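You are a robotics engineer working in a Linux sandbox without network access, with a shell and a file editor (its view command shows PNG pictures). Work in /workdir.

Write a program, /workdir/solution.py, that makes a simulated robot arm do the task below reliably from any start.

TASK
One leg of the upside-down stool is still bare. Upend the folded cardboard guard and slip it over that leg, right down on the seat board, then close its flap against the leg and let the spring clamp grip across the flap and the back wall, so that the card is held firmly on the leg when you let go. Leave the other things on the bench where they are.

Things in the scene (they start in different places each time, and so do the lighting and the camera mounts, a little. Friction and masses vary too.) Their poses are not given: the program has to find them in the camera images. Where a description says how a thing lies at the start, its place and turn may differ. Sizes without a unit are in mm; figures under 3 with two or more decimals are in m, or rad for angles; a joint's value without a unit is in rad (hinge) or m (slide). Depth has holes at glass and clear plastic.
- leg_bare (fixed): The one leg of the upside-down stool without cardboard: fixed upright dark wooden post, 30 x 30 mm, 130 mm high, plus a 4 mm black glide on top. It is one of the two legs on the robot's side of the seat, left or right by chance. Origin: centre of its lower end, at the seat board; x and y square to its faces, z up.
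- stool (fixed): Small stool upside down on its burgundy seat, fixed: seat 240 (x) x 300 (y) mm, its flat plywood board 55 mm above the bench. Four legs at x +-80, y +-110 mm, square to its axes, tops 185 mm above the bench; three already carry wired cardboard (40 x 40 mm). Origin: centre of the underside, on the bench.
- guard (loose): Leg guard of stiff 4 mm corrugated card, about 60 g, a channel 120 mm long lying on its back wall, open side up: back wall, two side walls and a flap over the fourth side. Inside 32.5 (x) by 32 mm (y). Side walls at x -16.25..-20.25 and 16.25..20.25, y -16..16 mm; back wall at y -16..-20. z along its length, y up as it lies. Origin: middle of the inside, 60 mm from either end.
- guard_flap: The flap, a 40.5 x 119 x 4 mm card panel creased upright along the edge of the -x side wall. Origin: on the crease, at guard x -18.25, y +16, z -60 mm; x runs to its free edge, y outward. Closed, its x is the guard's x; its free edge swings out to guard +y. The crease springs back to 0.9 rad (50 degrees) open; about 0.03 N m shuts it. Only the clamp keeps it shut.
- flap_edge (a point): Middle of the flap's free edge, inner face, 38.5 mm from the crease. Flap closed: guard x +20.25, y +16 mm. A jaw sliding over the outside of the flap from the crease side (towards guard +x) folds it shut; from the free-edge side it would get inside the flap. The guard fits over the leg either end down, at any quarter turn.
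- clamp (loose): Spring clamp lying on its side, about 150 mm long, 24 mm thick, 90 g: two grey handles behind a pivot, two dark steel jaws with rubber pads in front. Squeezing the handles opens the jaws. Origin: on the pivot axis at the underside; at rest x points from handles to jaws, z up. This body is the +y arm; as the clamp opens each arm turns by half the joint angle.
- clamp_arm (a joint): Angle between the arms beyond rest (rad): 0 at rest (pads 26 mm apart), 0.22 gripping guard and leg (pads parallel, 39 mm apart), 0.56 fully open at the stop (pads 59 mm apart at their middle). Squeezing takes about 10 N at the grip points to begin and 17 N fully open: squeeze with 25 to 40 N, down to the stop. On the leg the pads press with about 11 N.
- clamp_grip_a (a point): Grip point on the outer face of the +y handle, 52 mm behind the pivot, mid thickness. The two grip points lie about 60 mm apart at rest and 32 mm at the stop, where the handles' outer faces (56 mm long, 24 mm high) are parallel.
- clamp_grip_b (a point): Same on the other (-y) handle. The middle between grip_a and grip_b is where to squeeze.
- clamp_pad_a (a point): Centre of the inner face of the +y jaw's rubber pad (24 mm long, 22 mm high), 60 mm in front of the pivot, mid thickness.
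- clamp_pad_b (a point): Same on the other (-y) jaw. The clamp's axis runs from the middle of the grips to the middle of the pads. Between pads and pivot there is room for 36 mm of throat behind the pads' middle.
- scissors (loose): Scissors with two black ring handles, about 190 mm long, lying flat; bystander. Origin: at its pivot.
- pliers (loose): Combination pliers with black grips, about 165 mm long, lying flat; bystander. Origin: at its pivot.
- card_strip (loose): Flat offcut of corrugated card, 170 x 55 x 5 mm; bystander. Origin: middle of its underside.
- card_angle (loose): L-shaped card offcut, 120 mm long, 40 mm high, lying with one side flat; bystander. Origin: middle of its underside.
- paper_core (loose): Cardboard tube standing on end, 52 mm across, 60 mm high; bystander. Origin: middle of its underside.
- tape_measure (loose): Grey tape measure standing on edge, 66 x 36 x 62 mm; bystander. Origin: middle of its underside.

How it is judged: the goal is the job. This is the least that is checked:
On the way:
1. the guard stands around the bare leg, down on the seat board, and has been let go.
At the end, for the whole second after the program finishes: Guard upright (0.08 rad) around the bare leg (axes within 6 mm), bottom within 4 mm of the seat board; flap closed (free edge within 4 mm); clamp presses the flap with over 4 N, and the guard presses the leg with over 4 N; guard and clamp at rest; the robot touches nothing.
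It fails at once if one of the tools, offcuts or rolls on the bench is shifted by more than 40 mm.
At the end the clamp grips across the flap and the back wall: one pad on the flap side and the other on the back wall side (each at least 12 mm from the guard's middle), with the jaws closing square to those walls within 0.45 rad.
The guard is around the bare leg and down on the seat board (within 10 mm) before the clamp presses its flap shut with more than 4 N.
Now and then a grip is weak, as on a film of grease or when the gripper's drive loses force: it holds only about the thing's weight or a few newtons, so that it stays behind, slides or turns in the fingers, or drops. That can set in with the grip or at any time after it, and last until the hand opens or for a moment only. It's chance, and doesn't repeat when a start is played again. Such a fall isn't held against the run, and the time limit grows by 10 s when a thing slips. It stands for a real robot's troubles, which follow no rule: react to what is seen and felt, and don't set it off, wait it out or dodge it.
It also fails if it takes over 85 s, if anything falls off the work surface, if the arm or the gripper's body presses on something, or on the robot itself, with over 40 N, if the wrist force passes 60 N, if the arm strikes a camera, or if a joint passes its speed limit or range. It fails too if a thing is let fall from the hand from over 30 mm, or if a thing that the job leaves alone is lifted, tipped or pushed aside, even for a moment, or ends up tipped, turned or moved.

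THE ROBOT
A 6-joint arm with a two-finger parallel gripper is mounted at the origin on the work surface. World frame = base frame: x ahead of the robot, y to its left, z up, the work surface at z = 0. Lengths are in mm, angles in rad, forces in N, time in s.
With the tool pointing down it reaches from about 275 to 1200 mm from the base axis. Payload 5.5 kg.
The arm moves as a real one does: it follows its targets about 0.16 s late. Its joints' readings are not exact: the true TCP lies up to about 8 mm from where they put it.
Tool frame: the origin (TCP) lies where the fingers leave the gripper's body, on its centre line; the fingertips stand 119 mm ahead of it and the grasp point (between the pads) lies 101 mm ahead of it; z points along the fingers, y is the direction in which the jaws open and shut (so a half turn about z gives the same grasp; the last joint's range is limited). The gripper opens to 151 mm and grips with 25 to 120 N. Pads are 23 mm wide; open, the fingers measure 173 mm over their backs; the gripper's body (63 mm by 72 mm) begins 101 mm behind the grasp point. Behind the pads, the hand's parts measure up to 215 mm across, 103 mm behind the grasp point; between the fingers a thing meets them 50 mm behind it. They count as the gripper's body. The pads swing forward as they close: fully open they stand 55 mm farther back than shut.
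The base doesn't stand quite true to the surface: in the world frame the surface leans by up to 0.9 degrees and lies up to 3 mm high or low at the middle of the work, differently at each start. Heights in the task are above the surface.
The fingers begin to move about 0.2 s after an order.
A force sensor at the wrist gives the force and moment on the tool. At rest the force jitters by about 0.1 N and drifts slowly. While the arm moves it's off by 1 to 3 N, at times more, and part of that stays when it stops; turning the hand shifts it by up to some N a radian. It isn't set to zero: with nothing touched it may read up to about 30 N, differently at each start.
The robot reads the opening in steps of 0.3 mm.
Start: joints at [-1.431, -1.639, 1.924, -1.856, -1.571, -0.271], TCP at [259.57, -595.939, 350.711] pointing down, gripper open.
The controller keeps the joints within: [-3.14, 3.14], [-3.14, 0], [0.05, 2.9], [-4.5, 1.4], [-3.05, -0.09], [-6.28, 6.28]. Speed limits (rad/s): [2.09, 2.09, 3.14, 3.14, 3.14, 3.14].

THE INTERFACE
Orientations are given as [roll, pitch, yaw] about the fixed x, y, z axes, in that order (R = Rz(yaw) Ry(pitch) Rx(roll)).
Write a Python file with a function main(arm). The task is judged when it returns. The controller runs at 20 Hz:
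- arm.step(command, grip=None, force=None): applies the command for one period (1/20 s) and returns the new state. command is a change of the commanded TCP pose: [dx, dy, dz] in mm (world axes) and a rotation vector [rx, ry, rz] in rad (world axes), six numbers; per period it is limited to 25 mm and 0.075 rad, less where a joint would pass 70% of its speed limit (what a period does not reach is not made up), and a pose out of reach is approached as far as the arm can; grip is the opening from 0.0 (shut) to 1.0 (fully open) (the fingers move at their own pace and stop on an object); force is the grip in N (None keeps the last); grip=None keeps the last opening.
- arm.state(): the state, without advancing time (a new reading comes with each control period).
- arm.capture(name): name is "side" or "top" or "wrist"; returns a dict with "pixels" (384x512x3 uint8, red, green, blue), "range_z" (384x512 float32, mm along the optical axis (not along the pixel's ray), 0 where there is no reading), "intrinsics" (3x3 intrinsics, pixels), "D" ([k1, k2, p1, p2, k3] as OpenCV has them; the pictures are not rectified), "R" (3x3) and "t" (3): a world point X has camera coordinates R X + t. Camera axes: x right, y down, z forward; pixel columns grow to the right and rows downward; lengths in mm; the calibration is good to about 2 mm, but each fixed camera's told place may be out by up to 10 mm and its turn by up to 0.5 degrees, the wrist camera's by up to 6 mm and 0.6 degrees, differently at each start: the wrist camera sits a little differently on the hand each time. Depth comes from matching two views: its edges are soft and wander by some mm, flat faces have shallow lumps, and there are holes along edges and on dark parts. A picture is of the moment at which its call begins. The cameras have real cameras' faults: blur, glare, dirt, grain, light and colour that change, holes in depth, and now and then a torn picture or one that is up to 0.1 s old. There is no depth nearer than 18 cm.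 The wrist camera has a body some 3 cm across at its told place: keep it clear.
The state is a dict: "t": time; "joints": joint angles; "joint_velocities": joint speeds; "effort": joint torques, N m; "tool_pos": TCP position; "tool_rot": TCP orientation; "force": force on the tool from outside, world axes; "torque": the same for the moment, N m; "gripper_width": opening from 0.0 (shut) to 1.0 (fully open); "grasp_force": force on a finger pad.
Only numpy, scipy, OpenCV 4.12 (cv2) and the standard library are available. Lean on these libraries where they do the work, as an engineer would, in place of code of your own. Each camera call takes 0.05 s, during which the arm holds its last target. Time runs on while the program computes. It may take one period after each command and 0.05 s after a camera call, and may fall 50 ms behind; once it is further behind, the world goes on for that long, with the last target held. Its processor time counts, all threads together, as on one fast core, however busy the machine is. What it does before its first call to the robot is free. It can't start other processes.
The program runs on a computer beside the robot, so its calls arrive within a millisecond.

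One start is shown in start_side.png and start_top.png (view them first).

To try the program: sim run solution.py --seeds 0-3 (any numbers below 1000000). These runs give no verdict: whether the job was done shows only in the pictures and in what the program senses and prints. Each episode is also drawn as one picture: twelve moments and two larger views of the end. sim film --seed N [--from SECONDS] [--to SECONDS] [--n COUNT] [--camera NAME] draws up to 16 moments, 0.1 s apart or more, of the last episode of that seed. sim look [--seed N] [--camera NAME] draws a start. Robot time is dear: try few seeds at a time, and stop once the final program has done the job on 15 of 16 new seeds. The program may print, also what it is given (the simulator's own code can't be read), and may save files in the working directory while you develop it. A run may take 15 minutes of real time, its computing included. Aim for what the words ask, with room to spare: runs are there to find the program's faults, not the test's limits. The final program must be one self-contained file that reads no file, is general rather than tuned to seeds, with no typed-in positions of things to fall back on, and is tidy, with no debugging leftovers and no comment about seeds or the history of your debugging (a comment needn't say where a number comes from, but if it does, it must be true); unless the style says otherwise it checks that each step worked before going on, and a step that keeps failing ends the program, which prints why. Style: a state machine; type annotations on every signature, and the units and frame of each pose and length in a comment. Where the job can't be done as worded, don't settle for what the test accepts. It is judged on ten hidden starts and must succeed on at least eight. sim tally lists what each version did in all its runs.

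View /workdir/start_side.png

View /workdir/start_top.png

```bash
cd /workdir; ls -la; sim --help; sim run --help; sim film --help; sim look --help; nproc; python3 -V; python3 -c "import matplotlib; print('mpl')"
```

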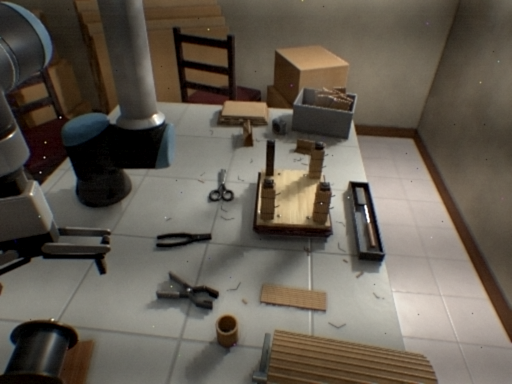

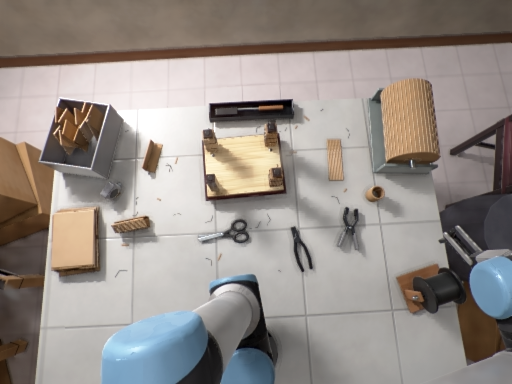

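```text
total 472
drwxr-xr-x  3 agent agent   4096 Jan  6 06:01 .
drwxr-xr-x 23 root  root    4096 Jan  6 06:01 ..
drwxr-xr-x  2 agent agent   4096 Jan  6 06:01 pics
-rw-r--r--  1 agent agent 253087 Jan  1  1970 start_side.png
-rw-r--r--  1 agent agent 215634 Jan  1  1970 start_top.png
usage: sim [-h] {run,look,film,tally} ...

positional arguments:
  {run,look,film,tally}

options:
  -h, --help            show this help message and exit
usage: sim run [-h] [--seeds SEEDS] [--film] program

positional arguments:
  program

options:
  -h, --help     show this help message and exit
  --seeds SEEDS
  --film
usage: sim film [-h] [--seed SEED] [--from START] [--to STOP] [--n N]
                [--camera CAMERA]

options:
  -h, --help       show this help message and exit
  --seed SEED
  --from START
  --to STOP
  --n N
  --camera CAMERA
usage: sim look [-h] [--seed SEED] [--camera CAMERA]

options:
  -h, --help       show this help message and exit
  --seed SEED
  --camera CAMERA
4
Python 3.13.15
Traceback (most recent call last):
  File "<string>", line 1, in <module>
    import matplotlib; print('mpl')
    ^^^^^^^^^^^^^^^^^
ModuleNotFoundError: No module named 'matplotlib'
```

```bash
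cd /workdir; for s in 1 2 3; do sim look --seed $s; done; sim look --seed 1 --camera wrist; ls pics; python3 -c "import cv2,scipy,numpy;print(cv2.__version__,scipy.__version__,numpy.__version__)"
```

```bash
cd /workdir; mkdir -p d; cat > cap0.py <<'E'
import pickle,numpy as np,time,os
def main(arm):
    s=arm.state(); print(s)
    o={'s':s}
    for n in ('top','side','wrist'):
        o[n]=[arm.capture(n) for _ in range(3)]
        c=o[n][0]; print(n,c['intrinsics'],c['D'],c['R'],-np.array(c['R']).T@c['t'])
    k=len([f for f in os.listdir('d') if f.startswith('s0_')])
    pickle.dump(o,open('d/s0_%d.pkl'%int(time.time()*1000),'wb'))
E
time sim run cap0.py --seeds 0-1; ls d pics
```

```text
picture: /workdir/pics/look_1.png
picture: /workdir/pics/look_2.png
picture: /workdir/pics/look_3.png
picture: /workdir/pics/look_4.png
look_1.png
look_2.png
look_3.png
look_4.png
4.12.0 1.16.1 2.3.5
```

```text
seed 0: ran (1.75 s)
  peaks (forces smoothed over 0.04 s; joint_speed as a share of its limit): {'wrist_N': 0.05, 'joint_speed': 0.0}
  printed:
    {'t': 0.0, 'joints': array([-1.43100237, -1.6387011 ,  1.9242044 , -1.85629924, -1.57079899,
           -0.27100601]), 'joint_velocities': array([ 5.87351914e-04, -4.04515755e-04, -1.08918771e-03, -5.32525159e-04,
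           -1.63662613e-04,  2.37877303e-05]), 'effort': array([-2.77948723e-01, -3.93285720e+01, -4.74651969e+01, -4.62177192e+00,
            8.52087232e-04,  1.43091537e-02]), 'tool_pos': array([ 259.56882054, -595.93763238,  350.70852906]), 'tool_rot': array([ 3.14159019e+00,  1.08803531e-06, -1.15999636e+00]), 'force': array([ 2.82247005,  5.22136646, -8.73281215]), 'torque': array([ 0.16957314, -0.01183854,  0.04834321]), 'grasp_force': 0.0, 'gripper_width': 1.0002320954907165}
    top [[314.064   0.    254.132]
     [  0.    313.624 191.652]
     [  0.      0.      1.   ]] [-0.05533  0.06123 -0.00026  0.00124 -0.02078] [[-0.02686182 -0.9995797  -0.0109024 ]
     [-0.97396604  0.02862626 -0.22487929]
     [ 0.22509687  0.0045779  -0.97432563]] [ 288.42811619  -51.15550268 1186.83938856]
    side [[350.67733333   0.         255.5       ]
     [  0.         350.67733333 191.5       ]
     [  0.           0.           1.        ]] [-0.05  0.06  0.    0.    0.  ] [[ 0.99285298  0.11921897  0.00545943]
     [ 0.07579435 -0.59455739 -0.80047281]
     [-0.0921856   0.79516561 -0.5993442 ]] [ 648.15285655 -946.87153296  753.56428716]
    wrist [[314.888   0.    256.436]
     [  0.    314.048 188.172]
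     [  0.      0.      1.   ]] [-5.138e-02  5.328e-02 -5.100e-04  6.000e-05 -1.712e-02] [[-0.91642767 -0.40019726  0.00157305]
     [-0.37672916  0.86400012  0.33403433]
     [-0.13503874  0.3055257  -0.94255959]] [ 291.62032356 -679.90883259  454.63762751]
seed 1: ran (1.75 s)
  peaks (forces smoothed over 0.04 s; joint_speed as a share of its limit): {'wrist_N': 0.04, 'joint_speed': 0.0}
  printed:
    {'t': 0.0, 'joints': array([-1.43099945, -1.63869843,  1.92420051, -1.85630219, -1.57079809,
           -0.2709987 ]), 'joint_velocities': array([-4.59414225e-04,  3.83082738e-05, -1.04830117e-03, -4.42436225e-05,
            1.04638815e-03,  1.19809621e-03]), 'effort': array([ 5.20724573e-01, -3.99856037e+01, -4.73333651e+01, -4.59337303e+00,
            8.27005494e-02,  3.33200349e-02]), 'tool_pos': array([ 259.57123274, -595.93981182,  350.70981339]), 'tool_rot': array([ 3.14158994e+00, -3.17968788e-06, -1.16000075e+00]), 'force': array([ 0.7213478 , -5.12271738, -2.25578694]), 'torque': array([0.01792641, 0.00501606, 0.00347609]), 'grasp_force': 0.0, 'gripper_width': 1.0002320954907165}
    top [[314.064   0.    254.132]
     [  0.    313.624 191.652]
     [  0.      0.      1.   ]] [-0.05533  0.06123 -0.00026  0.00124 -0.02078] [[-0.03840313 -0.99919912 -0.01123903]
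     [-0.97449525  0.03993752 -0.22082574]
     [ 0.22109774  0.00247198 -0.97524852]] [ 280.62305605  -28.17432399 1205.23087293]
    side [[350.67733333   0.         255.5       ]
     [  0.         350.67733333 191.5       ]
     [  0.           0.           1.        ]] [-0.05  0.06  0.    0.    0.  ] [[ 0.99471435  0.09593309 -0.03660877]
     [ 0.03066477 -0.61780076 -0.78573653]
     [-0.09799506  0.7804608  -0.61747705]] [ 657.24092525 -925.99915572  772.57719672]
    wrist [[314.888   0.    256.436]
     [  0.    314.048 188.172]
     [  0.      0.      1.   ]] [-5.138e-02  5.328e-02 -5.100e-04  6.000e-05 -1.712e-02] [[-0.91642765 -0.4001973   0.00157317]
     [-0.37672918  0.86400015  0.33403421]
     [-0.13503881  0.30552553 -0.94255964]] [ 291.62389175 -679.90739277  454.63440555]
2 run
d:
s0_1799215357502.pkl
s0_1799215358595.pkl

pics:
look_1.png
look_2.png
look_3.png
look_4.png

real	0m11.567s
user	0m0.033s
sys	0m0.013s
```

View /workdir/pics/look_1.png

View /workdir/pics/look_2.png

View /workdir/pics/look_3.png

View /workdir/pics/look_4.png

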